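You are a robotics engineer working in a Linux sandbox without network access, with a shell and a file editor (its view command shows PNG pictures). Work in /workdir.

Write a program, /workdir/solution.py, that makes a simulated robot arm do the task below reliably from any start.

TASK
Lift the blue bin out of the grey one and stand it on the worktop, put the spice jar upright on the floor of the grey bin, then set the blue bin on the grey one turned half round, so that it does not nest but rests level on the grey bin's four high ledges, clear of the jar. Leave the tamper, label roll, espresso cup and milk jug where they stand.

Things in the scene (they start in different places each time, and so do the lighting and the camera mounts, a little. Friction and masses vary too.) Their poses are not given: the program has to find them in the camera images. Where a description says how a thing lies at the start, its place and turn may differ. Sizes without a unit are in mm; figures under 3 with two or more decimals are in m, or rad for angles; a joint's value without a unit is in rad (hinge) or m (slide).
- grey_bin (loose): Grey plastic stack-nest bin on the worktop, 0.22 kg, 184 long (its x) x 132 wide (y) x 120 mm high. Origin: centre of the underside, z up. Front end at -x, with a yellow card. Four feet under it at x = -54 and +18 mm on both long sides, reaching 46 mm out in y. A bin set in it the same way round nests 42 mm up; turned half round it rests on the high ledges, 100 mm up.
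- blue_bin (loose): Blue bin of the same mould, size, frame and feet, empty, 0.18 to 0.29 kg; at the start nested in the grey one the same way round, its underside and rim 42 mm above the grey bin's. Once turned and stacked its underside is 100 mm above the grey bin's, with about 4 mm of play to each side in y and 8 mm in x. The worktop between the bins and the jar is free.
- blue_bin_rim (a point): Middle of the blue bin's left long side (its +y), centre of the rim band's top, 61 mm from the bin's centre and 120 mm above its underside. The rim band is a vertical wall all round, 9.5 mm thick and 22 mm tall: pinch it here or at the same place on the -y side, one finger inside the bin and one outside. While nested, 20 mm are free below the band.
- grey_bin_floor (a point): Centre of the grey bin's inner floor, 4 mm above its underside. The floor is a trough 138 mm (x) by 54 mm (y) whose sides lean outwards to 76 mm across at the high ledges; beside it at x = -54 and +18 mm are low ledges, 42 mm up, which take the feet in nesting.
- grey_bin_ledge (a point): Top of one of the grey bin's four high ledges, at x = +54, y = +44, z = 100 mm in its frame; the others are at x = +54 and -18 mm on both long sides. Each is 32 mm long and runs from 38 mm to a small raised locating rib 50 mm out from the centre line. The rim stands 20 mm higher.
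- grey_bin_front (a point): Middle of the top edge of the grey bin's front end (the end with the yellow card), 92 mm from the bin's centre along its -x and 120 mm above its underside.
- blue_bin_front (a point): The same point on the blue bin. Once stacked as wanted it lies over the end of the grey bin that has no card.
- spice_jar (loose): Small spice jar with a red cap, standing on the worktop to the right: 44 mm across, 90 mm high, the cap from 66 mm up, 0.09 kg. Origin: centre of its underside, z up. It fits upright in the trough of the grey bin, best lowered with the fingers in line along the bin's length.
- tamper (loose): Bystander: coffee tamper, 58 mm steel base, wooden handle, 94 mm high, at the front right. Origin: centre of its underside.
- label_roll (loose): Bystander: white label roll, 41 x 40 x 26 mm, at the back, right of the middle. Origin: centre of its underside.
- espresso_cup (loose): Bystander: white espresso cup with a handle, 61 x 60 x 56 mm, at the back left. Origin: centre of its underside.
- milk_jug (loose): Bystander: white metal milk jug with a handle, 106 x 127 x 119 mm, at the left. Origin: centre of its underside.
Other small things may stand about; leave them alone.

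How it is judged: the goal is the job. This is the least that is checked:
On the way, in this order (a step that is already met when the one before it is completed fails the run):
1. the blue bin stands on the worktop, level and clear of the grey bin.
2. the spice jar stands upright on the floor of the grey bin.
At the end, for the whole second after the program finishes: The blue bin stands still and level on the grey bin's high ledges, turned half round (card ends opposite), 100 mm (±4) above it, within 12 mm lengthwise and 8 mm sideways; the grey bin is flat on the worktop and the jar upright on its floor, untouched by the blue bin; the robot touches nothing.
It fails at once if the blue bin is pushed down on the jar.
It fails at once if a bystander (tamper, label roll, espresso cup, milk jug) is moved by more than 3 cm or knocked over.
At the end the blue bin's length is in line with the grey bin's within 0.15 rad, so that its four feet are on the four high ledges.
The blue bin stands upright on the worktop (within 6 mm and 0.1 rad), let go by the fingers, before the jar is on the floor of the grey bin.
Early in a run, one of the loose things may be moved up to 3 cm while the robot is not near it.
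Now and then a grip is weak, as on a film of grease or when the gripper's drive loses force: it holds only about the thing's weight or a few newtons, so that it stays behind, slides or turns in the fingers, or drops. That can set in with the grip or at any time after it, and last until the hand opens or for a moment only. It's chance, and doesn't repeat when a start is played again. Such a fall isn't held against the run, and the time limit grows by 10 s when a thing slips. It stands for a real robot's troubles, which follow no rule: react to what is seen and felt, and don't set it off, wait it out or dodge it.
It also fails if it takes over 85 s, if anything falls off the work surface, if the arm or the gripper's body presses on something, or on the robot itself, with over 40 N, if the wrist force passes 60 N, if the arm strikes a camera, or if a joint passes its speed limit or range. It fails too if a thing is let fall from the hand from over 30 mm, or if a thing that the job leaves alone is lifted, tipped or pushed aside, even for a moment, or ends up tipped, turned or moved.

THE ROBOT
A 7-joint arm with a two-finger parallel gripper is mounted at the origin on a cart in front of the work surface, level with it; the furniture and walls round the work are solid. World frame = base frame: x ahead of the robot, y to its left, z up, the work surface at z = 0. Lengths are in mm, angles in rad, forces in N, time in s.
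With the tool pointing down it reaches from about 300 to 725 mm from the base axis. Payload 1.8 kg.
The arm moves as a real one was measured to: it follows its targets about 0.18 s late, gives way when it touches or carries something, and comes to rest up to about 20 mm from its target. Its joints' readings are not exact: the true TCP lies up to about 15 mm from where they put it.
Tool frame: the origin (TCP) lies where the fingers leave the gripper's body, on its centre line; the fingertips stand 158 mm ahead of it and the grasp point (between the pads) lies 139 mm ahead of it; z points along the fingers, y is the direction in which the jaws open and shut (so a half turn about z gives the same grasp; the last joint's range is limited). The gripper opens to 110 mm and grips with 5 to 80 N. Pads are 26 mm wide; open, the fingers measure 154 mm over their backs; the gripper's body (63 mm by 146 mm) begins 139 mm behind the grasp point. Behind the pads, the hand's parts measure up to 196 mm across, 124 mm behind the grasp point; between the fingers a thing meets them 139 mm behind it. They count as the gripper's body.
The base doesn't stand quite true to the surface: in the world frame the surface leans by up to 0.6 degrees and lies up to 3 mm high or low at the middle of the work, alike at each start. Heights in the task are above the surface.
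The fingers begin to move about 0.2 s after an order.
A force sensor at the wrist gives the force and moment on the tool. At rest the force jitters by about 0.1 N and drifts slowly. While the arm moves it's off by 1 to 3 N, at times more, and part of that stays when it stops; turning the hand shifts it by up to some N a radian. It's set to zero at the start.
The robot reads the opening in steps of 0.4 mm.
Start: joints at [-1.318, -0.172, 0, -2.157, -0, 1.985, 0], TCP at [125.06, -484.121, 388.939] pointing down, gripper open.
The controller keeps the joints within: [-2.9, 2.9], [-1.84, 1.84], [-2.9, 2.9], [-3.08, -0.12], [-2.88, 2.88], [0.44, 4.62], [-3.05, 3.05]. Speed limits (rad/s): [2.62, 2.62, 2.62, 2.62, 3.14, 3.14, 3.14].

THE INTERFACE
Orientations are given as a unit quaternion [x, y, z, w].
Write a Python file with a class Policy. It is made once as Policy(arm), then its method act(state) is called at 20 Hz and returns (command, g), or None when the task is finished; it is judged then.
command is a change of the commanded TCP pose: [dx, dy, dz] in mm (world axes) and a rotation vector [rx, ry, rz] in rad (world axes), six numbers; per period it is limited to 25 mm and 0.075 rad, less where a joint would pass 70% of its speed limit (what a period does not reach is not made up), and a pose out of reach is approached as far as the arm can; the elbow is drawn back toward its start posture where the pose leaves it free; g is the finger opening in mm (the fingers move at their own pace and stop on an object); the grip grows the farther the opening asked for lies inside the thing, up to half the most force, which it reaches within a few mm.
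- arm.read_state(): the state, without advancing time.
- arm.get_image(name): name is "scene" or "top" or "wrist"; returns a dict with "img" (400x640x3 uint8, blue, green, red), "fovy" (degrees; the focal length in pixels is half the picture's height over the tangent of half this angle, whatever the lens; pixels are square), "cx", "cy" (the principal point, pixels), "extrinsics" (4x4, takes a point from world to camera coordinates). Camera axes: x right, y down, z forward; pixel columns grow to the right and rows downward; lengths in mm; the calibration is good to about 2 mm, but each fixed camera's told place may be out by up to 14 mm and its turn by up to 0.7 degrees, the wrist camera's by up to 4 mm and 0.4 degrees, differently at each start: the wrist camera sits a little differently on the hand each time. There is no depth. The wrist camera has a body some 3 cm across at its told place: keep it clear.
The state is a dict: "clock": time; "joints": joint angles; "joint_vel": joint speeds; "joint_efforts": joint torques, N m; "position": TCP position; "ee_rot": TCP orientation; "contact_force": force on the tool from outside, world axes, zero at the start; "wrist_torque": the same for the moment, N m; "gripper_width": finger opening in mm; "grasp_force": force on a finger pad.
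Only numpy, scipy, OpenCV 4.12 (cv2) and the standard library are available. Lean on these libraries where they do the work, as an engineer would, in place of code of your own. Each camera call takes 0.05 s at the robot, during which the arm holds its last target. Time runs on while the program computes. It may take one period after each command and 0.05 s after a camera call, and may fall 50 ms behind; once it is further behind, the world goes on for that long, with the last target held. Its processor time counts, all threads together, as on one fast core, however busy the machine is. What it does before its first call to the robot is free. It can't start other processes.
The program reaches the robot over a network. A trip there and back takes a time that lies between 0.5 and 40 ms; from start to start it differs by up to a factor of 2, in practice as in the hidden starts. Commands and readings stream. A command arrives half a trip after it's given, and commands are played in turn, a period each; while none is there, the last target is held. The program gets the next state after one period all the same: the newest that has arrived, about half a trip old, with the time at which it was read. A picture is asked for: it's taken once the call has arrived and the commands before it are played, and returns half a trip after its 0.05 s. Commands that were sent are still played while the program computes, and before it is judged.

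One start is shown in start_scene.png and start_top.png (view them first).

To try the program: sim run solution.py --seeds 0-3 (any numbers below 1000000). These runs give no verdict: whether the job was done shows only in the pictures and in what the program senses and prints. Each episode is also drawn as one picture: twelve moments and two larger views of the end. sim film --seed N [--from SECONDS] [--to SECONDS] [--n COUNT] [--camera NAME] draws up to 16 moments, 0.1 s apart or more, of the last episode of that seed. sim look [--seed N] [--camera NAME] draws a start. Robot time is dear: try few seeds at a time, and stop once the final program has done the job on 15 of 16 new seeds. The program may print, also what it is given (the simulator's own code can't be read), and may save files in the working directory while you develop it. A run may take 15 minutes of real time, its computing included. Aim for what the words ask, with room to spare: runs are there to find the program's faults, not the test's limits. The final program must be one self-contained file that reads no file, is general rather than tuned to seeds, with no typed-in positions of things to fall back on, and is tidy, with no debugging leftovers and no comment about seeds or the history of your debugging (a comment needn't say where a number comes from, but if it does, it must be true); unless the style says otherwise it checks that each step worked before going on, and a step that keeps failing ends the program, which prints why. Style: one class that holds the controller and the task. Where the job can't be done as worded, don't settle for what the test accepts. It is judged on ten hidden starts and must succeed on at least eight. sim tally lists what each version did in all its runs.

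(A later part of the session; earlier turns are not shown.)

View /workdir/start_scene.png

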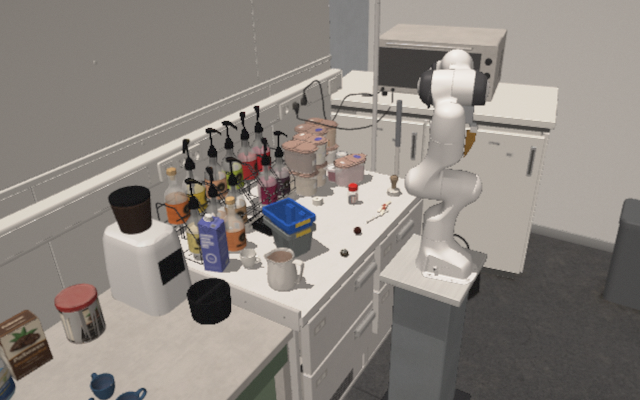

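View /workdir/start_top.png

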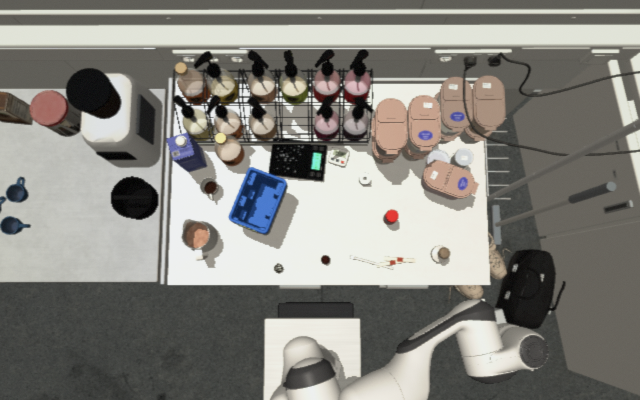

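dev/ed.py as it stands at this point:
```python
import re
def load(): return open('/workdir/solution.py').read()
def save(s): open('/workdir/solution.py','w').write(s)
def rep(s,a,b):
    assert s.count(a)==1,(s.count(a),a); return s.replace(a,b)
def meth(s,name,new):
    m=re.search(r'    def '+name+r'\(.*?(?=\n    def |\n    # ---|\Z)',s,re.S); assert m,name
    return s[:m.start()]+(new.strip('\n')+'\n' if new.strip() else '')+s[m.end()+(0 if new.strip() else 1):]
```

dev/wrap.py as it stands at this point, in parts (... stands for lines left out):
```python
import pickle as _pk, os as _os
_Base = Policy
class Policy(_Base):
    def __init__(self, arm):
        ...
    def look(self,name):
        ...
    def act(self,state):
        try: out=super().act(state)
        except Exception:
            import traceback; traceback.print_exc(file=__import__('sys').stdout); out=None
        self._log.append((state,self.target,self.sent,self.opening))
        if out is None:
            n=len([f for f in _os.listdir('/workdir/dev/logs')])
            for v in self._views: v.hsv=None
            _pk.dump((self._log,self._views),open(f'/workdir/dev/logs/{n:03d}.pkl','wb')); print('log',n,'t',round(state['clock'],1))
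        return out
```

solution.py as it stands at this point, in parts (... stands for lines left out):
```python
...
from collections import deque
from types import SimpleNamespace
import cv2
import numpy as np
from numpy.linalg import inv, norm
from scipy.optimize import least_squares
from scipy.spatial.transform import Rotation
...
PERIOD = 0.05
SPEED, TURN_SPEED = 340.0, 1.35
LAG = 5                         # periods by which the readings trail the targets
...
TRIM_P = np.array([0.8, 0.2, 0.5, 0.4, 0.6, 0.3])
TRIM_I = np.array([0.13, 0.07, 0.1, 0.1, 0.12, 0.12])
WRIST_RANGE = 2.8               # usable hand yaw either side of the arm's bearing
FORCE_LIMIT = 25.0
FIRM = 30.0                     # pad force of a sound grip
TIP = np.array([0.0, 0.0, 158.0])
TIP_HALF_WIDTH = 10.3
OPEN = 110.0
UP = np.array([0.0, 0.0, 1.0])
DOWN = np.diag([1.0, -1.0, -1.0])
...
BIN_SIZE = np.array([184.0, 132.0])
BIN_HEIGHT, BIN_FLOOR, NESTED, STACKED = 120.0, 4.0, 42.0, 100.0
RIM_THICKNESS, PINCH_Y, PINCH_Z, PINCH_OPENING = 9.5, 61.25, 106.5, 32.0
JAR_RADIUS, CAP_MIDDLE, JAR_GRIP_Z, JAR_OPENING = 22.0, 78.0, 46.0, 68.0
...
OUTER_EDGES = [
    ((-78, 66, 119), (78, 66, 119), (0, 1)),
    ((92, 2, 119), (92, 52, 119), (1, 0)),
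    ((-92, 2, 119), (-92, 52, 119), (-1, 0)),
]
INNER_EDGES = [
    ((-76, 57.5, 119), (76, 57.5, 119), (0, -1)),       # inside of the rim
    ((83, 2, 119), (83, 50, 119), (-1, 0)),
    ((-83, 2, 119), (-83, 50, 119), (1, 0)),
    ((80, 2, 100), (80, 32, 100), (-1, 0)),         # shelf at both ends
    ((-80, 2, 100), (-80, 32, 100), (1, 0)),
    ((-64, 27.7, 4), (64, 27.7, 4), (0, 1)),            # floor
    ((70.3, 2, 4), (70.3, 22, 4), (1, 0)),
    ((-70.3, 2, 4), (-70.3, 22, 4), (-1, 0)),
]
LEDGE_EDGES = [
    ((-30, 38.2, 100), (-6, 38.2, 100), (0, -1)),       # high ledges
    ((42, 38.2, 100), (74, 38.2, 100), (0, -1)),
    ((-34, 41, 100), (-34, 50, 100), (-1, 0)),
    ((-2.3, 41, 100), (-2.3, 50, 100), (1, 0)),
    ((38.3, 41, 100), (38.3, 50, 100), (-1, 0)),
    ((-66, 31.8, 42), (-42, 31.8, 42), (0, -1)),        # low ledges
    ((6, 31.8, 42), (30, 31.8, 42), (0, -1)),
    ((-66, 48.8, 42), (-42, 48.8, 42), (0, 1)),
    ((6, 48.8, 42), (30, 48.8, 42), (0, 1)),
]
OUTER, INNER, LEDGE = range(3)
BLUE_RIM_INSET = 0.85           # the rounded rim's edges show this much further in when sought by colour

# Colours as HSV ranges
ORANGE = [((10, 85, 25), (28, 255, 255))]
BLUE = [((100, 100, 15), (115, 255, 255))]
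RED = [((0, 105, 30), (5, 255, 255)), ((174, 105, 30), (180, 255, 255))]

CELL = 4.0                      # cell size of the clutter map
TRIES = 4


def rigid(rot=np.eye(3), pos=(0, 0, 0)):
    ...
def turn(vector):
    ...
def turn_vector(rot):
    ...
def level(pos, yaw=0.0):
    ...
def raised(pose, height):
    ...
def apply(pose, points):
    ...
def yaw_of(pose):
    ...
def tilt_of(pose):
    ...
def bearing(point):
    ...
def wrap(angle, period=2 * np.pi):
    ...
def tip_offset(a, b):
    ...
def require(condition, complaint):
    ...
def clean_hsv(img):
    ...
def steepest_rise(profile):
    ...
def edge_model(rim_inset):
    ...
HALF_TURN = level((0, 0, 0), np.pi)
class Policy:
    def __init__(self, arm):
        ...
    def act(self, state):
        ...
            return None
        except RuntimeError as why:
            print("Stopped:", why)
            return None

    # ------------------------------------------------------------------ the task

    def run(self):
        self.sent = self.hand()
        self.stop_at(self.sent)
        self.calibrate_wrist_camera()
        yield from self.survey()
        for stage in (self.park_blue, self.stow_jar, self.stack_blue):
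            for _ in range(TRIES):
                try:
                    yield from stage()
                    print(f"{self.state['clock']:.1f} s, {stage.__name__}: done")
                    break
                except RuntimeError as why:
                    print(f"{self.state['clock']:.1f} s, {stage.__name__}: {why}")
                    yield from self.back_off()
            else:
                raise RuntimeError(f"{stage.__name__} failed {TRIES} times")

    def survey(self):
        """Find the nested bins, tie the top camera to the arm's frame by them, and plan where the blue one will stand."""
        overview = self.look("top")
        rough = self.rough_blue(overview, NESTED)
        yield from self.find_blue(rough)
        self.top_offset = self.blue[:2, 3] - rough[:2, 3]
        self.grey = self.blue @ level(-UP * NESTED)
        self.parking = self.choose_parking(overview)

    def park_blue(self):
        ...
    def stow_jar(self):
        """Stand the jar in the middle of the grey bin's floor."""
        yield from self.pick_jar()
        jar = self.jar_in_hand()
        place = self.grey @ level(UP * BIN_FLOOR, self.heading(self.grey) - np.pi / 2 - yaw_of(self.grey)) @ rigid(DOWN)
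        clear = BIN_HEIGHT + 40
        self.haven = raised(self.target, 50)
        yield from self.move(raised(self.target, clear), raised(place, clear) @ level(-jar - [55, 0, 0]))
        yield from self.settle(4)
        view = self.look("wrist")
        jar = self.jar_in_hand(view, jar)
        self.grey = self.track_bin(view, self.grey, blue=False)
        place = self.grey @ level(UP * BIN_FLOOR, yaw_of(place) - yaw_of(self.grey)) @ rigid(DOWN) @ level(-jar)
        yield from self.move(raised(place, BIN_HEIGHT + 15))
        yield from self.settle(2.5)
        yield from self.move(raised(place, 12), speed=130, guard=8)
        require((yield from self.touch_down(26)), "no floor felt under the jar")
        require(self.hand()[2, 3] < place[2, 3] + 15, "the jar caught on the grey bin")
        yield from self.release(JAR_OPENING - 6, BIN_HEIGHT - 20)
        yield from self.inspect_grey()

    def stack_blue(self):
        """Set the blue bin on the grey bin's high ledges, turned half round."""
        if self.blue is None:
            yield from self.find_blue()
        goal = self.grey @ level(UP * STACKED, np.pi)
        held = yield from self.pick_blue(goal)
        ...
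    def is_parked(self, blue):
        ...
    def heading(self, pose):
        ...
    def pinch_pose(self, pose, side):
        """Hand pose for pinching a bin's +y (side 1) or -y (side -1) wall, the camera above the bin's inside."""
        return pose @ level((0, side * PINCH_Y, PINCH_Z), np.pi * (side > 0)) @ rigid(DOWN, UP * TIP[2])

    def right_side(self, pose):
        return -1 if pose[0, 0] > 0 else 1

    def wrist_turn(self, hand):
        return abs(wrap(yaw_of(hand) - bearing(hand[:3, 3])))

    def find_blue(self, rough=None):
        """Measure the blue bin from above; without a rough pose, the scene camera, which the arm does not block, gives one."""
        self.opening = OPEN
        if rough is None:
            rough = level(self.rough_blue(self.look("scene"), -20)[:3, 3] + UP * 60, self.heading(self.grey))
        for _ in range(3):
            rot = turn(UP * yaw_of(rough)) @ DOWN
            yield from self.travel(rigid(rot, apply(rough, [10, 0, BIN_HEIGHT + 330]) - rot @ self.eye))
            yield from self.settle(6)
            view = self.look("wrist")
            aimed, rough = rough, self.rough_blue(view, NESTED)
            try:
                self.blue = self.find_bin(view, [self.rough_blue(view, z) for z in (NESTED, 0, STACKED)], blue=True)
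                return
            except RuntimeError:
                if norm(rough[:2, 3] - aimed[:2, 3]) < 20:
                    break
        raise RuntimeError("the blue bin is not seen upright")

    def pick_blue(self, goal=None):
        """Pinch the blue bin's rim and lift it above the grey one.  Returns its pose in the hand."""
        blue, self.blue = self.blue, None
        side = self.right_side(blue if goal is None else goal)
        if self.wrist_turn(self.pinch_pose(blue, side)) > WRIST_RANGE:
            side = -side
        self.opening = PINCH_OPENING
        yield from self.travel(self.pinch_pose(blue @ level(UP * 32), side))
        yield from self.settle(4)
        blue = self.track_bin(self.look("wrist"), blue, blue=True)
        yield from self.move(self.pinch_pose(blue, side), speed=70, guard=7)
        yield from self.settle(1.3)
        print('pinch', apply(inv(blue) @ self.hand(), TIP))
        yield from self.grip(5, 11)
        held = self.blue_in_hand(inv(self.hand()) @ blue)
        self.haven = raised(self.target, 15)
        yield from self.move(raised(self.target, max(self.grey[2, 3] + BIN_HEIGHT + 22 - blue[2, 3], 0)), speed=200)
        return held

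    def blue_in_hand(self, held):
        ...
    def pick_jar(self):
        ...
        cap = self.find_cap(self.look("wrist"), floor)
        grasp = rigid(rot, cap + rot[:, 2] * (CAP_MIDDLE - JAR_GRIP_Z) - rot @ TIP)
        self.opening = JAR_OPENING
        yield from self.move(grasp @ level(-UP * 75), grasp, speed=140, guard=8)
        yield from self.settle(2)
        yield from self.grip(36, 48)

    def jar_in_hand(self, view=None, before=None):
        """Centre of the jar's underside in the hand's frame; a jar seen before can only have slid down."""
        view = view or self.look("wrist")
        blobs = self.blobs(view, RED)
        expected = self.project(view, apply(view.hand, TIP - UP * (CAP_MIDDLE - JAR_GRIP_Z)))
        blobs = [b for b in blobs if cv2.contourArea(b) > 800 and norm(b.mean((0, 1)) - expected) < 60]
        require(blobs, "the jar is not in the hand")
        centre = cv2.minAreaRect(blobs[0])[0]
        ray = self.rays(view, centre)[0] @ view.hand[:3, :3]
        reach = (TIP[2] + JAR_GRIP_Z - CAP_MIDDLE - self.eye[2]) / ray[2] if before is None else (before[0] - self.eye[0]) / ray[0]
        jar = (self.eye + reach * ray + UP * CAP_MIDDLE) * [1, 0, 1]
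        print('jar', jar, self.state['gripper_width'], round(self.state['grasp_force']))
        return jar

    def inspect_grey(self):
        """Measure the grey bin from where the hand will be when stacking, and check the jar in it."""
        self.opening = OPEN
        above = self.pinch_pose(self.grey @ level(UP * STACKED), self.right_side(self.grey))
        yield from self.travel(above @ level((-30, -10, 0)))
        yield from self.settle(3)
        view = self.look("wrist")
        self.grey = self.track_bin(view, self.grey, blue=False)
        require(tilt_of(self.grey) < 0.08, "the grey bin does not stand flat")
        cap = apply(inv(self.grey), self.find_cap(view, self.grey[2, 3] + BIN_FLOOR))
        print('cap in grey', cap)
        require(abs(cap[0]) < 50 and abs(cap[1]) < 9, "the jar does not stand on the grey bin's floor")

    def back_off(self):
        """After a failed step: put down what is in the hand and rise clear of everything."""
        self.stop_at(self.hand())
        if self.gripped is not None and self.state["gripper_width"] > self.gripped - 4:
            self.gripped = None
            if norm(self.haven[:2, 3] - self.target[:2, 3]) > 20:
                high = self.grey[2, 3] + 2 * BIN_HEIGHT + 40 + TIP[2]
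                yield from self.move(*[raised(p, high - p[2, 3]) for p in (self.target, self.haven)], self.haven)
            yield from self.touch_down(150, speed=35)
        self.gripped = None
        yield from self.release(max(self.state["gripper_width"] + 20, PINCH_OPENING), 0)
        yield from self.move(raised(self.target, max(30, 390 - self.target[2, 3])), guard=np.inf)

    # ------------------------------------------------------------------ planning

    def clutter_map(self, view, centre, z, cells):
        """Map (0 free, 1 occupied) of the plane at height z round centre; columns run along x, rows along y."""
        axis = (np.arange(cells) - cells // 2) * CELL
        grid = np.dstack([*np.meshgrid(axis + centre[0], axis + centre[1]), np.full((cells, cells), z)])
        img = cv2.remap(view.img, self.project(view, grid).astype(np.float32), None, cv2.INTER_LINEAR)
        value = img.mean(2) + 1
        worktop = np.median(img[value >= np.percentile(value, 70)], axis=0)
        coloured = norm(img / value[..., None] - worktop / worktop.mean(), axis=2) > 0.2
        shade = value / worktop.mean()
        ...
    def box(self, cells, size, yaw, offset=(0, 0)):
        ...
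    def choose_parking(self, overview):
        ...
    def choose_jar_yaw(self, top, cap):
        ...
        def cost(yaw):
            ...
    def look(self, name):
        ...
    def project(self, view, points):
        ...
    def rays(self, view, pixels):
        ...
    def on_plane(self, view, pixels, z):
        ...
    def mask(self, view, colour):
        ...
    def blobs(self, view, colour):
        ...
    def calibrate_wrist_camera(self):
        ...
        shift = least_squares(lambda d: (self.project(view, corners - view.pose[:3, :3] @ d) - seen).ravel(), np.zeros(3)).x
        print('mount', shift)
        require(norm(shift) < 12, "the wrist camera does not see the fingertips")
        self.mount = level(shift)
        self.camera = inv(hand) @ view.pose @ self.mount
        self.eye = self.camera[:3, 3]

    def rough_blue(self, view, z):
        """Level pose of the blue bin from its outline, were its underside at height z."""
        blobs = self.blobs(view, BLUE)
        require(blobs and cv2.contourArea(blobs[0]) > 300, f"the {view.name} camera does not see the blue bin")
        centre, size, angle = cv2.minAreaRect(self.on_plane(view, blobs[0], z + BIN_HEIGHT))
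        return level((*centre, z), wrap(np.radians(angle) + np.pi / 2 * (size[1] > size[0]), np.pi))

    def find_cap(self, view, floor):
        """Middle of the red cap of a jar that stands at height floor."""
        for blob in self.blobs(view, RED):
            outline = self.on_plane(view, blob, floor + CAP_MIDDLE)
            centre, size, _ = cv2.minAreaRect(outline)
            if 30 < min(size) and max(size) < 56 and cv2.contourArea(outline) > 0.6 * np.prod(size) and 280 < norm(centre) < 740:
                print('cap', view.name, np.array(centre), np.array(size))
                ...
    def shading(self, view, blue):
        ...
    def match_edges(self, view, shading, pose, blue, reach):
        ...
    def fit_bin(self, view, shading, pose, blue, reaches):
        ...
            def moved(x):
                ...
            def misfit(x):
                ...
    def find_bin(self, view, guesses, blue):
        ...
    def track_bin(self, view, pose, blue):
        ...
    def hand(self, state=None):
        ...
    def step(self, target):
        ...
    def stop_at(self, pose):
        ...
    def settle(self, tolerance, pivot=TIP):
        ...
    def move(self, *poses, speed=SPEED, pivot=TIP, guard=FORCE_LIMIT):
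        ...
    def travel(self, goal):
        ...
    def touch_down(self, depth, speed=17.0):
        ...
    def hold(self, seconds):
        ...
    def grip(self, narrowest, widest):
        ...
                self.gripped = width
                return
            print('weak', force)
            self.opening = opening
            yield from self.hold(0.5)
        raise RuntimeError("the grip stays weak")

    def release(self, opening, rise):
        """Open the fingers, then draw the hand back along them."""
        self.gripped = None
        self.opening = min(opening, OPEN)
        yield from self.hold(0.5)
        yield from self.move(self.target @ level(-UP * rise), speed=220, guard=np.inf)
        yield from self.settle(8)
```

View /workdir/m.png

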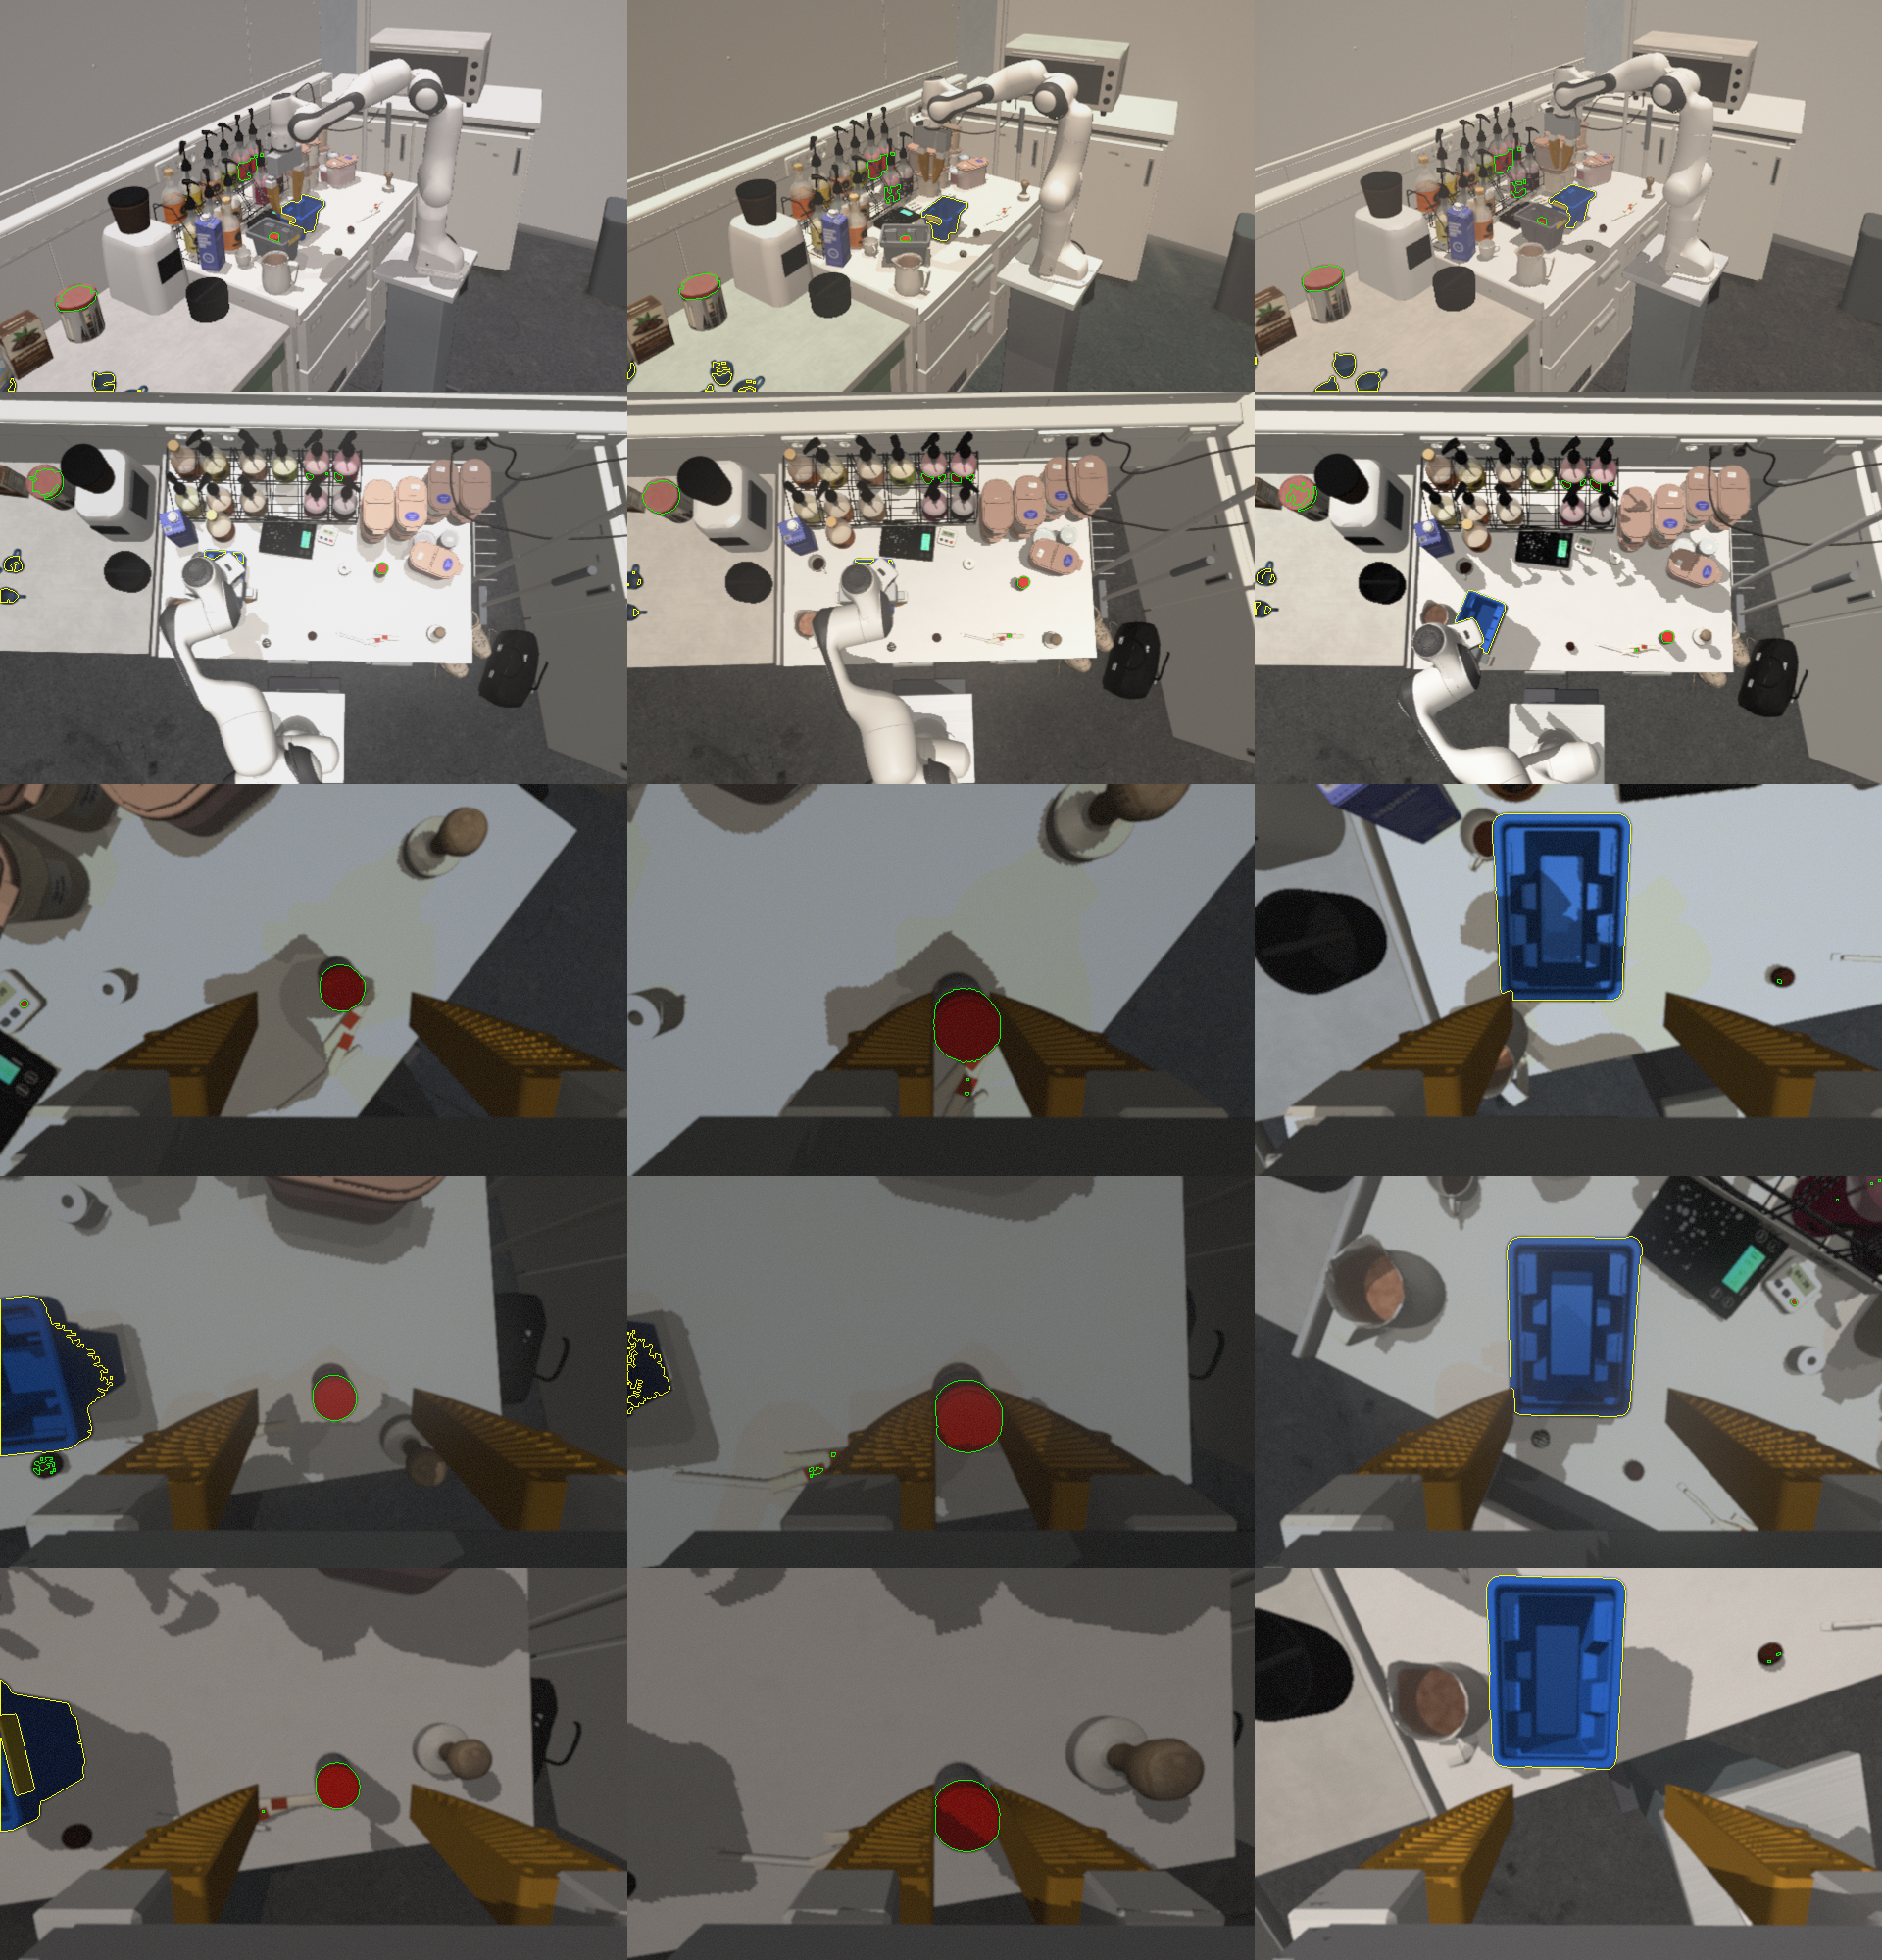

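```bash
cd /workdir; cat > dev/p4.py <<'E'
from ed import *
s=load()
s=rep(s,"(115, 255, 255))]","(116, 255, 255))]")
s=rep(s,"[10, 0, BIN_HEIGHT + 330]","[20, 0, BIN_HEIGHT + 330]")
s=meth(s,'run','''
    def run(self):
        self.sent = self.hand()
        self.stop_at(self.sent)
        self.calibrate_wrist_camera()
        yield from self.survey()
        for stage in (self.park_blue, self.stow_jar, self.stack_blue):
            for attempt in range(TRIES):
                try:
                    yield from stage(again=attempt > 0)
                    print(f"{self.state['clock']:.1f} s, {stage.__name__}: done")
                    break
                except RuntimeError as why:
                    print(f"{self.state['clock']:.1f} s, {stage.__name__}: {why}")
                    yield from self.back_off()
            else:
                raise RuntimeError(f"{stage.__name__} failed {TRIES} times")
''')
s=meth(s,'park_blue','''
    def park_blue(self, again=False):
        """Stand the blue bin on the worktop between the grey bin and the jar."""
        if again:
            yield from self.find_blue()
        if self.is_parked():
            return
        side, place = min(((side, self.parking @ spin) for side in (-1, 1) for spin in (np.eye(4), HALF_TURN)),
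                          key=lambda plan: self.parking_effort(*plan))
        held = yield from self.pick_blue(side)
        self.haven = raised(place, 40) @ inv(held)
        yield from self.move(raised(place, BIN_HEIGHT + 22) @ inv(held), raised(place, 24) @ inv(held), pivot=held[:3, 3])
        yield from self.settle(6)
        held = self.blue_in_hand(held)
        yield from self.move(raised(place, 9) @ inv(held), pivot=held[:3, 3], speed=60)
        require((yield from self.touch_down(22)), "no worktop felt under the blue bin")
        yield from self.let_go_of_blue(held)
        require(self.is_parked(), "the blue bin does not stand clear on the worktop")
''')
s=meth(s,'stow_jar','''
    def stow_jar(self, again=False):
        """Stand the jar in the middle of the grey bin's floor."""
        if again and (yield from self.inspect_grey()):
            return
        yield from self.pick_jar()
        jar = self.jar_in_hand()
        yaw, clear = self.heading(self.grey) - np.pi / 2, BIN_HEIGHT + 35

        def place():
            return self.grey @ level(UP * BIN_FLOOR, yaw - yaw_of(self.grey)) @ rigid(DOWN) @ level(-jar)

        yield from self.lift(clear)
        yield from self.move(raised(place(), clear) @ level((-50, 0, 0)))
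        yield from self.settle(8)
        view = self.look("wrist")
        jar = self.jar_in_hand(view, jar)
        self.grey = self.track_bin(view, self.grey, blue=False)
        yield from self.move(raised(place(), BIN_HEIGHT + 20), raised(place(), BIN_HEIGHT), speed=200)
        yield from self.settle(4)
        yield from self.move(raised(place(), 10), speed=130, guard=8)
        require((yield from self.touch_down(25)), "no floor felt under the jar")
        yield from self.release(JAR_OPENING - 6, BIN_HEIGHT - 15)
        require((yield from self.inspect_grey()), "the jar does not stand on the grey bin's floor")
''')
s=meth(s,'stack_blue','''
    def stack_blue(self, again=False):
        """Set the blue bin on the grey bin's high ledges, turned half round."""
        if again:
            yield from self.find_blue()
            if self.is_stacked():
                return
            yield from self.park_blue()
            yield from self.stow_jar(again=True)
        goal = self.stacked()
        held = yield from self.pick_blue(self.right_side(goal))
        self.haven = raised(self.parking, 40) @ inv(held) if abs(wrap(yaw_of(self.parking) - yaw_of(self.blue))) < np.pi / 2 \\
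            else raised(self.parking, 40) @ HALF_TURN @ inv(held)
        yield from self.move(raised(goal, 42) @ inv(held), pivot=held[:3, 3])
        yield from self.settle(6)
        held = self.blue_in_hand(held)
        yield from self.move(raised(goal, 30) @ inv(held), pivot=held[:3, 3], speed=80)
        yield from self.settle(4, pivot=held[:3, 3])
        for _ in range(3):
            yield from self.move(raised(goal, 8) @ inv(held), pivot=held[:3, 3], speed=60, guard=8)
            yield from self.settle(1.5, pivot=held[:3, 3])
            before, held = held, self.blue_in_hand(held)
            if norm(held[:3, 3] - before[:3, 3]) < 1.5:
                break
        require((yield from self.touch_down(13)), "no ledges felt under the blue bin")
        error = inv(goal) @ self.hand() @ held
        print('landed', error[:3, 3], 100 * turn_vector(error[:3, :3]))
        yield from self.let_go_of_blue(held)
        require(self.is_stacked(), "the blue bin does not rest squarely on the ledges")

    def stacked(self):
        return self.grey @ level(UP * STACKED, np.pi)

    def is_stacked(self):
        error = inv(self.stacked()) @ self.blue
        print('final', error[:3, 3], 100 * turn_vector(error[:3, :3]))
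        return (np.abs(error[:3, 3]) < [9, 6, 4]).all() and tilt_of(error) < 0.025 and abs(yaw_of(error)) < 0.08
''')
s=meth(s,'is_parked','''
    def is_parked(self):
        """Whether the blue bin stands level on the worktop, clear of the grey one, and can be stacked from there."""
        rel = inv(self.grey) @ self.blue
        overlap, _ = cv2.rotatedRectangleIntersection(((0, 0), BIN_SIZE + 20, 0), (rel[:2, 3], BIN_SIZE, np.degrees(yaw_of(rel))))
        return (overlap == cv2.INTERSECT_NONE and abs(self.blue[2, 3] - self.grey[2, 3]) < 14 and tilt_of(rel) < 0.06
                and self.wrist_turn(self.pinch_pose(self.blue, self.right_side(self.stacked()))) < WRIST_RANGE)

    def parking_effort(self, side, place):
        """Cost of carrying the blue bin to place by one of its sides: the turns, and whether the wrist can make them."""
        pick, put, again = (self.wrist_yaw(self.pinch_pose(pose, by)) for pose, by in
                            ((self.blue, side), (place, side), (place, self.right_side(self.stacked()))))
        return 100 * (np.abs([pick, put, again]) > WRIST_RANGE).sum() + abs(put - pick) + abs(pick) + abs(again)
''')
s=meth(s,'wrist_turn','''
    def wrist_yaw(self, hand):
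        """The hand's yaw from the arm's bearing, which is about what the last joint has to give."""
        return wrap(yaw_of(hand) - bearing(hand[:3, 3]))
''')
s=rep(s,"self.wrist_turn(self.pinch_pose(self.blue, self.right_side(self.stacked())))","abs(self.wrist_yaw(self.pinch_pose(self.blue, self.right_side(self.stacked()))))")
s=meth(s,'pick_blue','''
    def pick_blue(self, side):
        """Pinch the blue bin's rim and lift it above the grey one.  Returns its pose in the hand."""
        self.opening = PINCH_OPENING
        yield from self.travel(self.pinch_pose(self.blue @ level(UP * 34), side))
        yield from self.settle(6)
        self.blue = self.track_bin(self.look("wrist"), self.blue, blue=True)
        pinch = self.pinch_pose(self.blue, side)
        if norm(apply(inv(pinch) @ self.hand(), TIP)[:2]) > 6:
            yield from self.move(pinch @ level(-UP * 28))
            yield from self.settle(4)
        yield from self.move(pinch, speed=70, guard=7)
        yield from self.settle(1.5)
        print('pinch', apply(inv(self.blue) @ self.hand(), TIP))
        yield from self.grip(5, 11)
        held = self.blue_in_hand(inv(self.hand()) @ self.blue)
        yield from self.lift(max(self.grey[2, 3] + BIN_HEIGHT + 22 - self.blue[2, 3], 35))
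        return held

    def let_go_of_blue(self, held):
        placed = self.hand() @ held
        yield from self.release(RIM_THICKNESS + 9, 40)
        yield from self.settle(8)
        self.blue = self.track_bin(self.look("wrist"), placed, blue=True)
''')
s=meth(s,'inspect_grey','''
    def inspect_grey(self):
        """Measure the grey bin from where the hand will be when stacking.  Returns whether the jar stands in it."""
        self.opening = OPEN
        yield from self.travel(self.pinch_pose(self.stacked(), self.right_side(self.stacked())) @ level((-30, -10, 0)))
        yield from self.settle(5)
        view = self.look("wrist")
        self.grey = self.track_bin(view, self.grey, blue=False)
        require(tilt_of(self.grey) < 0.08, "the grey bin does not stand flat")
        caps = [apply(inv(self.grey), cap) for cap in self.caps(view, self.grey[2, 3] + BIN_FLOOR)]
        print('cap in grey', caps)
        return any(abs(x) < 52 and abs(y) < 9 for x, y, _ in caps)
''')
s=meth(s,'find_cap','''
    def caps(self, view, floor):
        """Middles of the red patches that fit the cap of a jar standing at height floor."""
        for blob in self.blobs(view, RED):
            outline = self.on_plane(view, blob, floor + CAP_MIDDLE)
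            centre, size, _ = cv2.minAreaRect(outline)
            if 30 < min(size) and max(size) < 56 and cv2.contourArea(outline) > 0.65 * np.prod(size) and within_reach(centre):
                print('cap', view.name, np.array(centre), np.array(size))
                yield np.r_[centre, floor + CAP_MIDDLE]

    def find_cap(self, view, floor):
        cap = next(self.caps(view, floor), None)
        require(cap is not None, f"the {view.name} camera sees no upright jar")
        return cap
''')
s=rep(s,"def wrap(",'''def within_reach(point):
    return 280 < norm(point[:2]) < 725


def wrap(''')
s=meth(s,'rough_blue','''
    def rough_blue(self, view, z):
        """Level pose of the blue bin from its outline, were its underside at height z."""
        for blob in self.blobs(view, BLUE):
            centre, size, angle = cv2.minAreaRect(self.on_plane(view, blob, z + BIN_HEIGHT))
            if min(size) > 50 and within_reach(centre):
                return level((*centre, z), wrap(np.radians(angle) + np.pi / 2 * (size[1] > size[0]), np.pi))
        raise RuntimeError(f"the {view.name} camera does not see the blue bin")
''')
s=meth(s,'jar_in_hand','''
    def jar_in_hand(self, view=None, before=None):
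        """Centre of the jar's underside in the hand's frame; if the cap has moved much since before, the jar has slid down."""
        view = view or self.look("wrist")
        depth = TIP[2] + JAR_GRIP_Z - CAP_MIDDLE
        expected = self.project(view, apply(view.hand, UP * depth))
        blobs = [b for b in self.blobs(view, RED) if cv2.contourArea(b) > 800 and norm(b.mean((0, 1)) - expected) < 60]
        require(blobs, "the jar is not in the hand")
        left, top, width, height = cv2.boundingRect(blobs[0])
        ray = self.rays(view, (left + (width - 1) / 2, top + (height - 1) / 2))[0] @ view.hand[:3, :3]
        cap = self.eye + ray * (depth - self.eye[2]) / ray[2]
        if before is not None and cap[0] > before[0] + 2.5:
            cap = self.eye + ray * (before[0] - self.eye[0]) / ray[0]
        jar = (cap + UP * CAP_MIDDLE) * [1, 0, 1]
        print('jar', jar, self.state['gripper_width'], round(self.state['grasp_force']))
        return jar
''')
s=rep(s,"    def release(self",'''    def lift(self, height):
        """Raise what is in the hand; while it is still over its place, a weakening grip is reason to put it back."""
        self.haven = raised(self.target, 15)
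        for command in self.move(raised(self.target, height), speed=240):
            yield command
            require(self.state["grasp_force"] > FIRM, "the grip weakened")

    def release(self''')
s=rep(s,'''speed=220, guard=np.inf)
        yield from self.settle(8)
''','''speed=220, guard=np.inf)
''')
s=meth(s,'back_off','''
    def back_off(self):
        """After a failed step: put down what is still in the hand, and rise clear of everything."""
        self.stop_at(self.hand())
        holding = self.gripped is not None and self.state["gripper_width"] > self.gripped - 4
        self.gripped = None
        if holding:
            way = [self.haven]
            if norm(self.haven[:2, 3] - self.target[:2, 3]) > 25:
                high = self.grey[2, 3] + 2 * BIN_HEIGHT + 20 + TIP[2]
                way = [raised(pose, high - pose[2, 3]) for pose in (self.target, self.haven)] + way
            try:
                yield from self.move(*way, speed=220, guard=7)
                yield from self.touch_down(55, speed=30)
            except RuntimeError:
                self.stop_at(self.hand())
        yield from self.release(self.state["gripper_width"] + 12, 30)
        yield from self.move(raised(self.target, max(0, 370 - self.target[2, 3])), guard=np.inf)
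''')
save(s)
E
(cd dev; python3 p4.py)
cat > dev/wrap.py <<'E'


import pickle as _pk, os as _os
_Base = Policy
class Policy(_Base):
    def __init__(self, arm):
        self._log=[]; self._views=[]; self._weak=None
        np.set_printoptions(suppress=True,precision=2,linewidth=170)
        super().__init__(arm)
    def look(self,name):
        v=super().look(name); v.t=self.state['clock']; self._views.append(v); return v
    def act(self,state):
        w=self.gripped is not None and state['grasp_force']<30
        if w and not self._weak: print('WEAK at',round(state['clock'],2),round(state['grasp_force'],1))
        if self._weak and not w: print('WEAK over',round(state['clock'],2),round(state['gripper_width'],1))
        self._weak=w
        try: out=super().act(state)
        except Exception:
            import traceback; traceback.print_exc(file=__import__('sys').stdout); out=None
        self._log.append((state,self.target,self.sent,self.opening))
        if out is None:
            for n in ('wrist','top','scene'): self.look(n)
            n=len(_os.listdir('/workdir/dev/logs'))
            while True:
                try: f=open(f'/workdir/dev/logs/{n:03d}.pkl','xb'); break
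                except FileExistsError: n+=1
            for v in self._views: v.hsv=None
            _pk.dump((self._log,self._views),f); f.close(); print('log',n,'t',round(state['clock'],1))
        return out
E
cat > dev/go.sh <<'E'
#!/bin/bash
cd /workdir; cat solution.py dev/wrap.py $2 > dev/dbg.py; sim run dev/dbg.py --seeds $1 | tee -a dev/all.txt | grep -v "^      find 0\|cap top\|cap wrist\|drawn\|printed:\|mount\|pinch \[" | sed 's/peaks (.*):  *{/{/; s/00000000*1//'
E
dev/go.sh 12-19
```

```text
seed 12: ran (44.34 s, 0.07 s of it while the program computed)
  {'wrist_N': 4.94, 'joint_speed': 0.54}
    parking [ 66.92  -1.57 503.67  68.25] grey [450.66 269.31] 0.09550438759034297 jar [ 580.68 -260.82] [  7.83 -17.19]
    held [ -0.8  -61.02 264.82] [0.29 0.38] 7.182 40
    held [ -0.77 -59.96 265.74] [ 0.42 -0.53] 7.182 40
    14.2 s, park_blue: done
    jar yaw -0.8521114834068468 42.12674016588723
    jar [ -1.12   0.   204.  ] 40.068 40
    jar [ -1.12   0.   204.  ] 40.068 40
    cap in grey [array([ 2.21, -2.93, 81.97])]
    29.7 s, stow_jar: done
    held [  0.64 -61.12 264.16] [0.26 0.33] 7.182 40
    held [  0.38 -59.99 264.91] [ 0.48 -0.67] 7.182 40
    held [  0.39 -59.98 264.77] [ 0.46 -0.56] 7.182 40
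    landed [-0.75 -1.38  0.3 ] [-0.46  0.   -0.  ]
    final [-0.96 -0.8  -0.58] [ 0.17 -0.06 -0.39]
    42.8 s, stack_blue: done
    log 12 t 42.8
seed 13: ran (44.53 s, 0.07 s of it while the program computed)
  {'wrist_N': 4.91, 'joint_speed': 0.55}
    parking [ 71.04  -1.57 512.55 -86.69] grey [509.33 124.78] -0.29028318383262475 jar [ 531.77 -402.16] [ -6.19 -20.49]
    held [ -0.48 -61.45 265.55] [-0.15  0.41] 7.182 40
    held [ -0.74 -59.11 266.87] [ 0.24 -1.5 ] 7.182 40
    13.8 s, park_blue: done
    jar yaw -3.317053737413715 72.1631625254303
    jar [  0.75   0.   204.  ] 40.068 40
    jar [  1.07   0.   204.  ] 40.068 40
    cap in grey [array([ 2.83, -2.88, 81.94])]
    29.6 s, stow_jar: done
    held [  1.22 -61.33 264.05] [-0.47  0.24] 7.182 40
    held [  1.07 -59.46 264.98] [-0.36 -1.36] 7.182 40
    held [  1.02 -59.24 264.9 ] [-0.29 -1.48] 7.182 40
    landed [-0.25 -1.79  0.28] [-0.33 -0.22 -0.1 ]
    final [-1.09 -0.78  0.04] [ 0.14  0.17 -0.4 ]
    43.0 s, stack_blue: done
    log 13 t 43.0
seed 14: ran (45.62 s, 0.07 s of it while the program computed)
  {'wrist_N': 4.35, 'joint_speed': 0.52}
    parking [ 68.43  -1.57 529.1  -12.47] grey [500.98 189.97] 0.24098059083716517 jar [ 565.23 -278.91] [ 14.86 -22.34]
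    weak 23.43642706051469
    held [ -0.74 -61.17 264.85] [0.04 0.32] 6.048 40
    held [ -0.64 -54.88 268.08] [-0.14 -4.96] 5.67 40
    15.1 s, park_blue: done
    jar yaw -1.93623386920908 26.506712918206844
    jar [ -0.85   0.   204.  ] 38.934000000000005 40
    jar [ -0.52   0.   204.  ] 38.556 40
    cap in grey [array([ 2.11, -4.07, 81.95])]
    29.6 s, stow_jar: done
    held [  0.81 -60.99 264.78] [0.1  0.12] 6.048 40
    held [  0.09 -54.51 268.21] [ 0.73 -5.62] 6.048 40
    held [  0.04 -54.4  268.17] [ 0.82 -5.69] 6.048 40
    landed [-2.57  0.44 -0.16] [ 0.03 -0.04 -0.01]
    final [-1.95  0.86 -0.52] [ 0.33 -0.59 -0.02]
    44.1 s, stack_blue: done
    log 14 t 44.1
seed 15: ran (45.07 s, 0.07 s of it while the program computed)
  {'wrist_N': 4.02, 'joint_speed': 0.55}
    parking [ 72.51   1.83 511.76  42.14] grey [510.28 278.77] -0.5001822168612184 jar [ 513.25 -306.49] [ 15.17 -13.53]
    held [ -0.92 -60.98 264.8 ] [0.17 0.21] 7.182 40
    held [ -0.92 -59.9  265.63] [ 0.27 -0.7 ] 7.182 40
    14.3 s, park_blue: done
    jar yaw -1.5816806936150467 22.918292831465372
    jar [  0.77   0.   204.  ] 40.068 40
    jar [  0.77   0.   204.  ] 40.068 40
    cap in grey [array([ 3.73,  1.5 , 81.94])]
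    29.9 s, stow_jar: done
    held [  0.55 -61.33 263.67] [-0.07  0.39] 7.182 40
    held [  0.38 -60.15 264.18] [ 0.24 -0.61] 7.182 40
    held [  0.35 -60.2  264.33] [ 0.26 -0.53] 7.182 40
    landed [ 0.01 -2.55 -0.01] [-0.27 -0.34  0.06]
    final [-0.56 -1.81  0.03] [ 0.61 -0.27 -0.26]
    43.5 s, stack_blue: done
    log 15 t 43.5
seed 16: ran (41.79 s, 0.07 s of it while the program computed)
  {'wrist_N': 4.49, 'joint_speed': 0.53}
    parking [ 66.14  -1.57 494.74 -42.91] grey [509.09 162.74] -0.09257956201319328 jar [ 480.4  -216.55] [17.91  3.91]
    held [ -0.53 -61.16 265.32] [-0.11  0.22] 7.182 40
    held [ -0.21 -59.28 265.76] [-0.32 -1.14] 7.182 40
    13.9 s, park_blue: done
    jar yaw -1.6448246812205671 30.04599333808226
    jar [ -1.44   0.   204.  ] 39.690000000000005 40
    jar [ -0.8   0.  204. ] 39.690000000000005 40
    cap in grey [array([ 3.06, -0.7 , 81.96])]
    28.0 s, stow_jar: done
    held [  1.02 -61.35 263.  ] [-0.06  0.29] 7.182 40
    held [  0.64 -60.07 263.99] [ 0.17 -0.69] 7.182 40
    held [  0.6  -59.95 263.93] [ 0.22 -0.78] 7.182 40
    landed [-0.06 -0.56  0.17] [-0.19  0.01 -0.03]
    final [-0.49  0.11 -0.12] [ 0.09  0.11 -0.38]
    40.3 s, stack_blue: done
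    log 16 t 40.3
seed 17: ran (47.74 s, 0.07 s of it while the program computed)
  {'wrist_N': 4.2, 'joint_speed': 0.57}
    parking [ 69.06  -1.57 526.64 -30.5 ] grey [528.24 175.42] 0.05170407939463306 jar [ 533.05 -348.42] [ 26.18 -19.16]
    held [ -0.51 -61.36 265.08] [0.04 0.4 ] 7.182 40
    held [ -0.33 -59.4  265.67] [-0.08 -1.11] 7.182 40
    14.1 s, park_blue: done
    jar yaw 2.123899948902266 70.84578500013467
    jar [  2.49   0.   204.  ] 40.068 40
    jar [  2.8   0.  204. ] 40.068 40
    cap in grey [array([ 1.38, -1.13, 81.98])]
    31.9 s, stow_jar: done
    weak 17.32920891356116
    held [  0.57 -61.34 262.99] [0.35 0.16] 6.048 40
    held [  0.18 -55.44 265.82] [ 0.66 -4.72] 6.048 40
    held [  0.07 -55.46 265.85] [ 0.76 -4.74] 6.048 40
    landed [-2.64 -0.33 -0.65] [-0.03 -0.08 -0.05]
    final [-2.48  0.3  -1.05] [ 0.13 -0.51 -0.14]
    46.2 s, stack_blue: done
    log 17 t 46.2
seed 18: ran (48.3 s, 0.07 s of it while the program computed)
  {'wrist_N': 4.71, 'joint_speed': 0.54}
    parking [ 77.13  -1.57 469.46  -9.64] grey [467.58 198.61] -0.09557564928082574 jar [ 375.33 -417.88] [  6.9  -18.22]
    held [ -0.9  -60.98 265.06] [0.18 0.33] 7.182 40
    held [ -0.23 -59.67 265.84] [-0.66 -0.93] 7.182 40
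    14.1 s, park_blue: done
    jar yaw -1.8760335770080772 8.342912891952944
    jar [ -0.85   0.   204.  ] 40.446000000000005 40
    jar [ -1.17   0.   204.  ] 40.446000000000005 40
    cap in grey [array([ 3.11, -3.66, 81.94])]
    32.3 s, stow_jar: done
    held [  0.01 -61.06 263.94] [0.22 0.12] 7.182 40
    held [ -0.14 -59.88 264.22] [ 0.73 -0.64] 7.182 40
    held [ -0.19 -59.92 264.29] [ 0.8  -0.65] 7.182 40
    landed [-2.03 -0.9   0.38] [-0.   -0.12 -0.02]
    final [-2.   -0.52  0.43] [ 0.02 -0.44 -0.23]
    46.8 s, stack_blue: done
    log 18 t 46.8
seed 19: ran (42.35 s, 0.06 s of it while the program computed)
  {'wrist_N': 6.05, 'joint_speed': 0.54}
    parking [ 74.87   1.83 528.6    2.69] grey [517.8  234.72] -0.37345697716656234 jar [ 555.41 -197.35] [  4.15 -24.69]
    held [ -1.39 -61.24 265.16] [0.25 0.29] 7.182 40
    held [ -1.33 -59.8  266.14] [ 0.4  -0.95] 7.182 40
    14.0 s, park_blue: done
    jar yaw -2.4035243803696957 19.788207323225436
    jar [ -0.4   0.  204. ] 40.068 40
    jar [ -0.4   0.  204. ] 40.068 40
    cap in grey [array([ 2.65, -1.95, 81.97])]
    28.4 s, stow_jar: done
    held [  0.45 -61.79 263.07] [0.33 0.61] 7.182 40
    held [  0.12 -60.43 263.92] [ 0.55 -0.61] 7.182 40
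    held [  0.23 -60.4  263.76] [ 0.43 -0.51] 7.182 40
    landed [-0.74 -1.15  0.45] [-0.28  0.01 -0.03]
    final [-1.51 -0.42  0.28] [ 0.29  0.15 -0.33]
    40.8 s, stack_blue: done
    log 19 t 40.8
8 run
```

```bash
cd /workdir; cat > dev/weak.py <<'E'

_B4=Policy
class Policy(_B4):
    _n=0;_was=None;_case=None
    def act(self,state):
        if self._case is None:
            k=0
            while True:
                try: open(f'/workdir/dev/case/{k}','x').close(); break
                except FileExistsError: k+=1
            self._case=eval(open('/workdir/dev/cases.txt').read())[k]; print('CASE',self._case)
        out=super().act(state)
        if self.gripped is not None and self._was is None: self._n+=1; self._t0=state['clock']
        self._was=self.gripped
        n,delay,g=self._case
        if out is not None and self._n==n and self.opening in (0,25,26) and state['clock']>self._t0+delay:
            if state['gripper_width']>g+.25 or state['grasp_force']>.1 or state['clock']<self._t0+delay+.4:
                if not getattr(self,'_over',0): return out[0],g
            self._over=1
        elif self._n==n and self.opening not in (0,25,26): self._over=1
        return out
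E
echo "[(1,1.5,7.3),(1,2.3,7.3),(3,1.7,7.3),(3,2.4,7.3),(2,1.6,42),(2,2.6,42)]" > dev/cases.txt; rm -rf dev/case; mkdir dev/case; dev/go.sh 20-25 dev/weak.py
```

```text
seed 20: ran (44.77 s, 0.07 s of it while the program computed)
  {'wrist_N': 4.94, 'joint_speed': 0.54}
    CASE (3, 1.7, 7.3)
    parking [ 72.07  -1.83 526.72 -39.  ] grey [545.4  188.16] 0.2343152422882273 jar [ 492.04 -442.16] [15.69  4.74]
    held [ -0.41 -62.   264.33] [-0.01  1.11] 7.182 40
    held [ -0.53 -59.99 265.49] [-0.   -0.82] 7.182 40
    13.9 s, park_blue: done
    jar yaw -2.4035049448426213 64.33403407455093
    jar [ -0.9   0.  204. ] 40.068 40
    jar [ -0.58   0.   204.  ] 40.068 40
    cap in grey [array([ 1.7 , -1.82, 81.97])]
    31.5 s, stow_jar: done
    held [ -1.58 -61.04 263.86] [1.47 0.49] 7.182 40
    WEAK at 38.05 20.5
    held [ -2.47 -53.35 268.81] [ 0.43 -6.24] 7.938 20
    held [ -2.09 -53.16 268.89] [ 0.06 -6.45] 7.938 20
    landed [-1.33  1.09 -1.65] [ 0.21  0.41 -0.16]
    WEAK over 42.23 7.9
    final [-0.7   1.42 -1.62] [ 0.17 -0.23 -0.24]
    43.2 s, stack_blue: done
    log 20 t 43.2
seed 21: ran (45.13 s, 0.07 s of it while the program computed)
  {'wrist_N': 5.99, 'joint_speed': 0.55}
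    CASE (3, 2.4, 7.3)
    parking [ 66.95  -1.57 503.1   -3.67] grey [514.22 206.25] -0.312982986711563 jar [ 483.97 -429.6 ] [ -4.51 -25.82]
    held [ -0.75 -61.28 265.2 ] [0.18 0.37] 7.182 40
    held [ -0.19 -59.16 266.08] [-0.3  -1.22] 7.182 40
    14.3 s, park_blue: done
    jar yaw -3.3907515354055775 64.2494516806611
    jar [  0.34   0.   204.  ] 40.068 40
    jar [  0.66   0.   204.  ] 40.068 40
    cap in grey [array([ 2.63, -1.  , 81.96])]
    30.2 s, stow_jar: done
    held [  0.28 -61.29 263.89] [0.26 0.29] 7.182 40
    WEAK at 38.85 20.9
    held [  0.13 -55.09 267.01] [ 0.29 -4.91] 7.938 20
    held [  0.21 -54.68 267.19] [ 0.21 -5.33] 7.938 21
    landed [ 0.35 -0.04  0.03] [ 0.23 -0.03 -0.01]
    WEAK over 42.58 7.9
    final [-0.65  0.22 -0.45] [ 0.17  0.05 -0.31]
    43.6 s, stack_blue: done
    log 21 t 43.6
seed 22: ran (45.39 s, 0.07 s of it while the program computed)
  {'wrist_N': 4.77, 'joint_speed': 0.59}
    CASE (1, 1.5, 7.3)
    parking [ 77.2   -2.09 513.26 -87.58] grey [557.94 161.74] 0.4914327304446373 jar [ 468.57 -344.89] [11.84 -5.83]
    held [ -0.15 -62.16 263.95] [0.29 1.17] 7.182 40
    WEAK at 10.25 19.8
    held [  0.29 -55.   268.24] [ 0.08 -5.15] 7.938 20
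    WEAK over 13.16 7.6
    14.1 s, park_blue: done
    jar yaw -1.0885938010423937 1.7019186841512637
    jar [ -3.49   0.   204.  ] 40.068 40
    jar [ -3.49   0.   204.  ] 40.068 40
    cap in grey [array([-0.33, -6.25, 81.9 ])]
    30.9 s, stow_jar: done
    held [ -3.59 -60.93 264.  ] [0.63 0.21] 7.182 40
    held [ -3.86 -59.65 264.71] [ 0.67 -1.04] 7.182 40
    held [ -3.85 -59.7  264.75] [ 0.67 -0.97] 7.182 40
    landed [ 0.09  0.37 -1.25] [-0.03  0.08  0.06]
    final [ 0.66  0.94 -1.27] [-0.1  -0.42 -0.14]
    43.8 s, stack_blue: done
    log 22 t 43.8
seed 23: ran (46.59 s, 0.07 s of it while the program computed)
  {'wrist_N': 4.62, 'joint_speed': 0.61}
    CASE (1, 2.3, 7.3)
    parking [ 213.87   -1.83  559.66 -159.46] grey [479.94 143.08] -0.5100611659227892 jar [ 439.38 -398.  ] [5.25 0.14]
    held [ -0.37 -61.51 265.14] [-0.13  0.14] 7.182 40
    WEAK at 10.42 18.7
    held [ -0.02 -53.94 269.65] [-0.33 -5.95] 7.5600000000000005 18
    WEAK over 12.93 7.6
    13.9 s, park_blue: done
    jar yaw -2.238409992938655 132.41021128150658
    weak 9.004793149908592
    jar [  1.5   0.  204. ] 38.934000000000005 40
    jar [  1.5   0.  204. ] 38.934000000000005 40
    cap in grey [array([ 2.58, -1.46, 81.98])]
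    30.2 s, stow_jar: done
    weak 9.734405726194382
    held [  0.22 -61.26 264.74] [0.31 0.06] 6.048 40
    held [  0.15 -51.12 269.16] [ 0.55 -8.77] 6.048 40
    held [  0.18 -50.53 269.12] [ 0.41 -9.32] 6.048 40
    landed [0.78 0.53 0.96] [0.29 0.23 0.41]
    final [0.6  1.6  1.18] [1.05 0.04 0.22]
    45.0 s, stack_blue: done
    log 23 t 45.0
seed 24: ran (46.05 s, 0.06 s of it while the program computed)
  {'wrist_N': 4.78, 'joint_speed': 0.55}
    CASE (2, 1.6, 42)
    parking [ 69.04  -1.57 495.38 -21.91] grey [471.44 192.07] -0.225843372475232 jar [ 543.32 -379.89] [ 26.53 -23.87]
    held [ -0.91 -60.99 265.14] [0.07 0.33] 7.182 40
    held [ -0.74 -59.57 265.83] [-0.12 -0.82] 7.182 40
    14.1 s, park_blue: done
    jar yaw -3.30347851640474 161.28072947993985
    jar [  0.74   0.   204.  ] 40.068 40
    WEAK at 20.8 7.6
    jar [  1.38   0.   204.  ] 41.958000000000006 3
    WEAK over 26.56 42.0
    cap in grey [array([ 3.78, -4.07, 81.96])]
    30.2 s, stow_jar: done
    held [ -2.59 -61.09 264.29] [1.07 0.12] 7.182 40
    held [ -2.6  -59.92 265.02] [ 1.06 -0.68] 7.182 40
    held [ -2.55 -59.9  264.96] [ 1.   -0.65] 7.182 40
    landed [-0.25  0.06 -0.8 ] [-0.03  0.07  0.02]
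    final [-0.71  0.4  -1.18] [ 0.21 -0.02 -0.15]
    44.5 s, stack_blue: done
    log 25 t 44.5
seed 25: ran (47.9 s, 0.07 s of it while the program computed)
  {'wrist_N': 4.83, 'joint_speed': 0.39}
    CASE (2, 2.6, 42)
    parking [ 386.24   -2.88  401.68 -143.95] grey [509.35  60.01] 0.02650064851137235 jar [ 398.01 -451.91] [21.18 -4.87]
    held [ -0.06 -61.19 265.27] [-0.51  0.38] 7.182 40
    held [  0.06 -59.82 265.61] [-0.56 -0.81] 7.182 40
    11.9 s, park_blue: the blue bin does not stand clear on the worktop
    held [ -0.13 -61.15 265.25] [-0.11  0.33] 7.182 40
    held [ -0.16 -59.68 265.83] [-0.08 -0.96] 7.182 40
    WEAK at 20.89 0.0
    WEAK over 21.39 6.8
    22.7 s, park_blue: the blue bin does not stand clear on the worktop
    held [ -0.03 -61.07 264.65] [-0.32  0.29] 7.182 40
    held [ -0.17 -59.8  265.41] [-0.17 -0.84] 7.182 40
    34.8 s, park_blue: the blue bin does not stand clear on the worktop
    held [ -0.62 -60.97 265.26] [0.07 0.2 ] 7.182 40
    held [ -0.52 -59.79 266.04] [-0.09 -0.78] 7.182 40
    45.4 s, park_blue: the blue bin does not stand clear on the worktop
    Stopped: park_blue failed 4 times
    log 24 t 46.4
6 run
```

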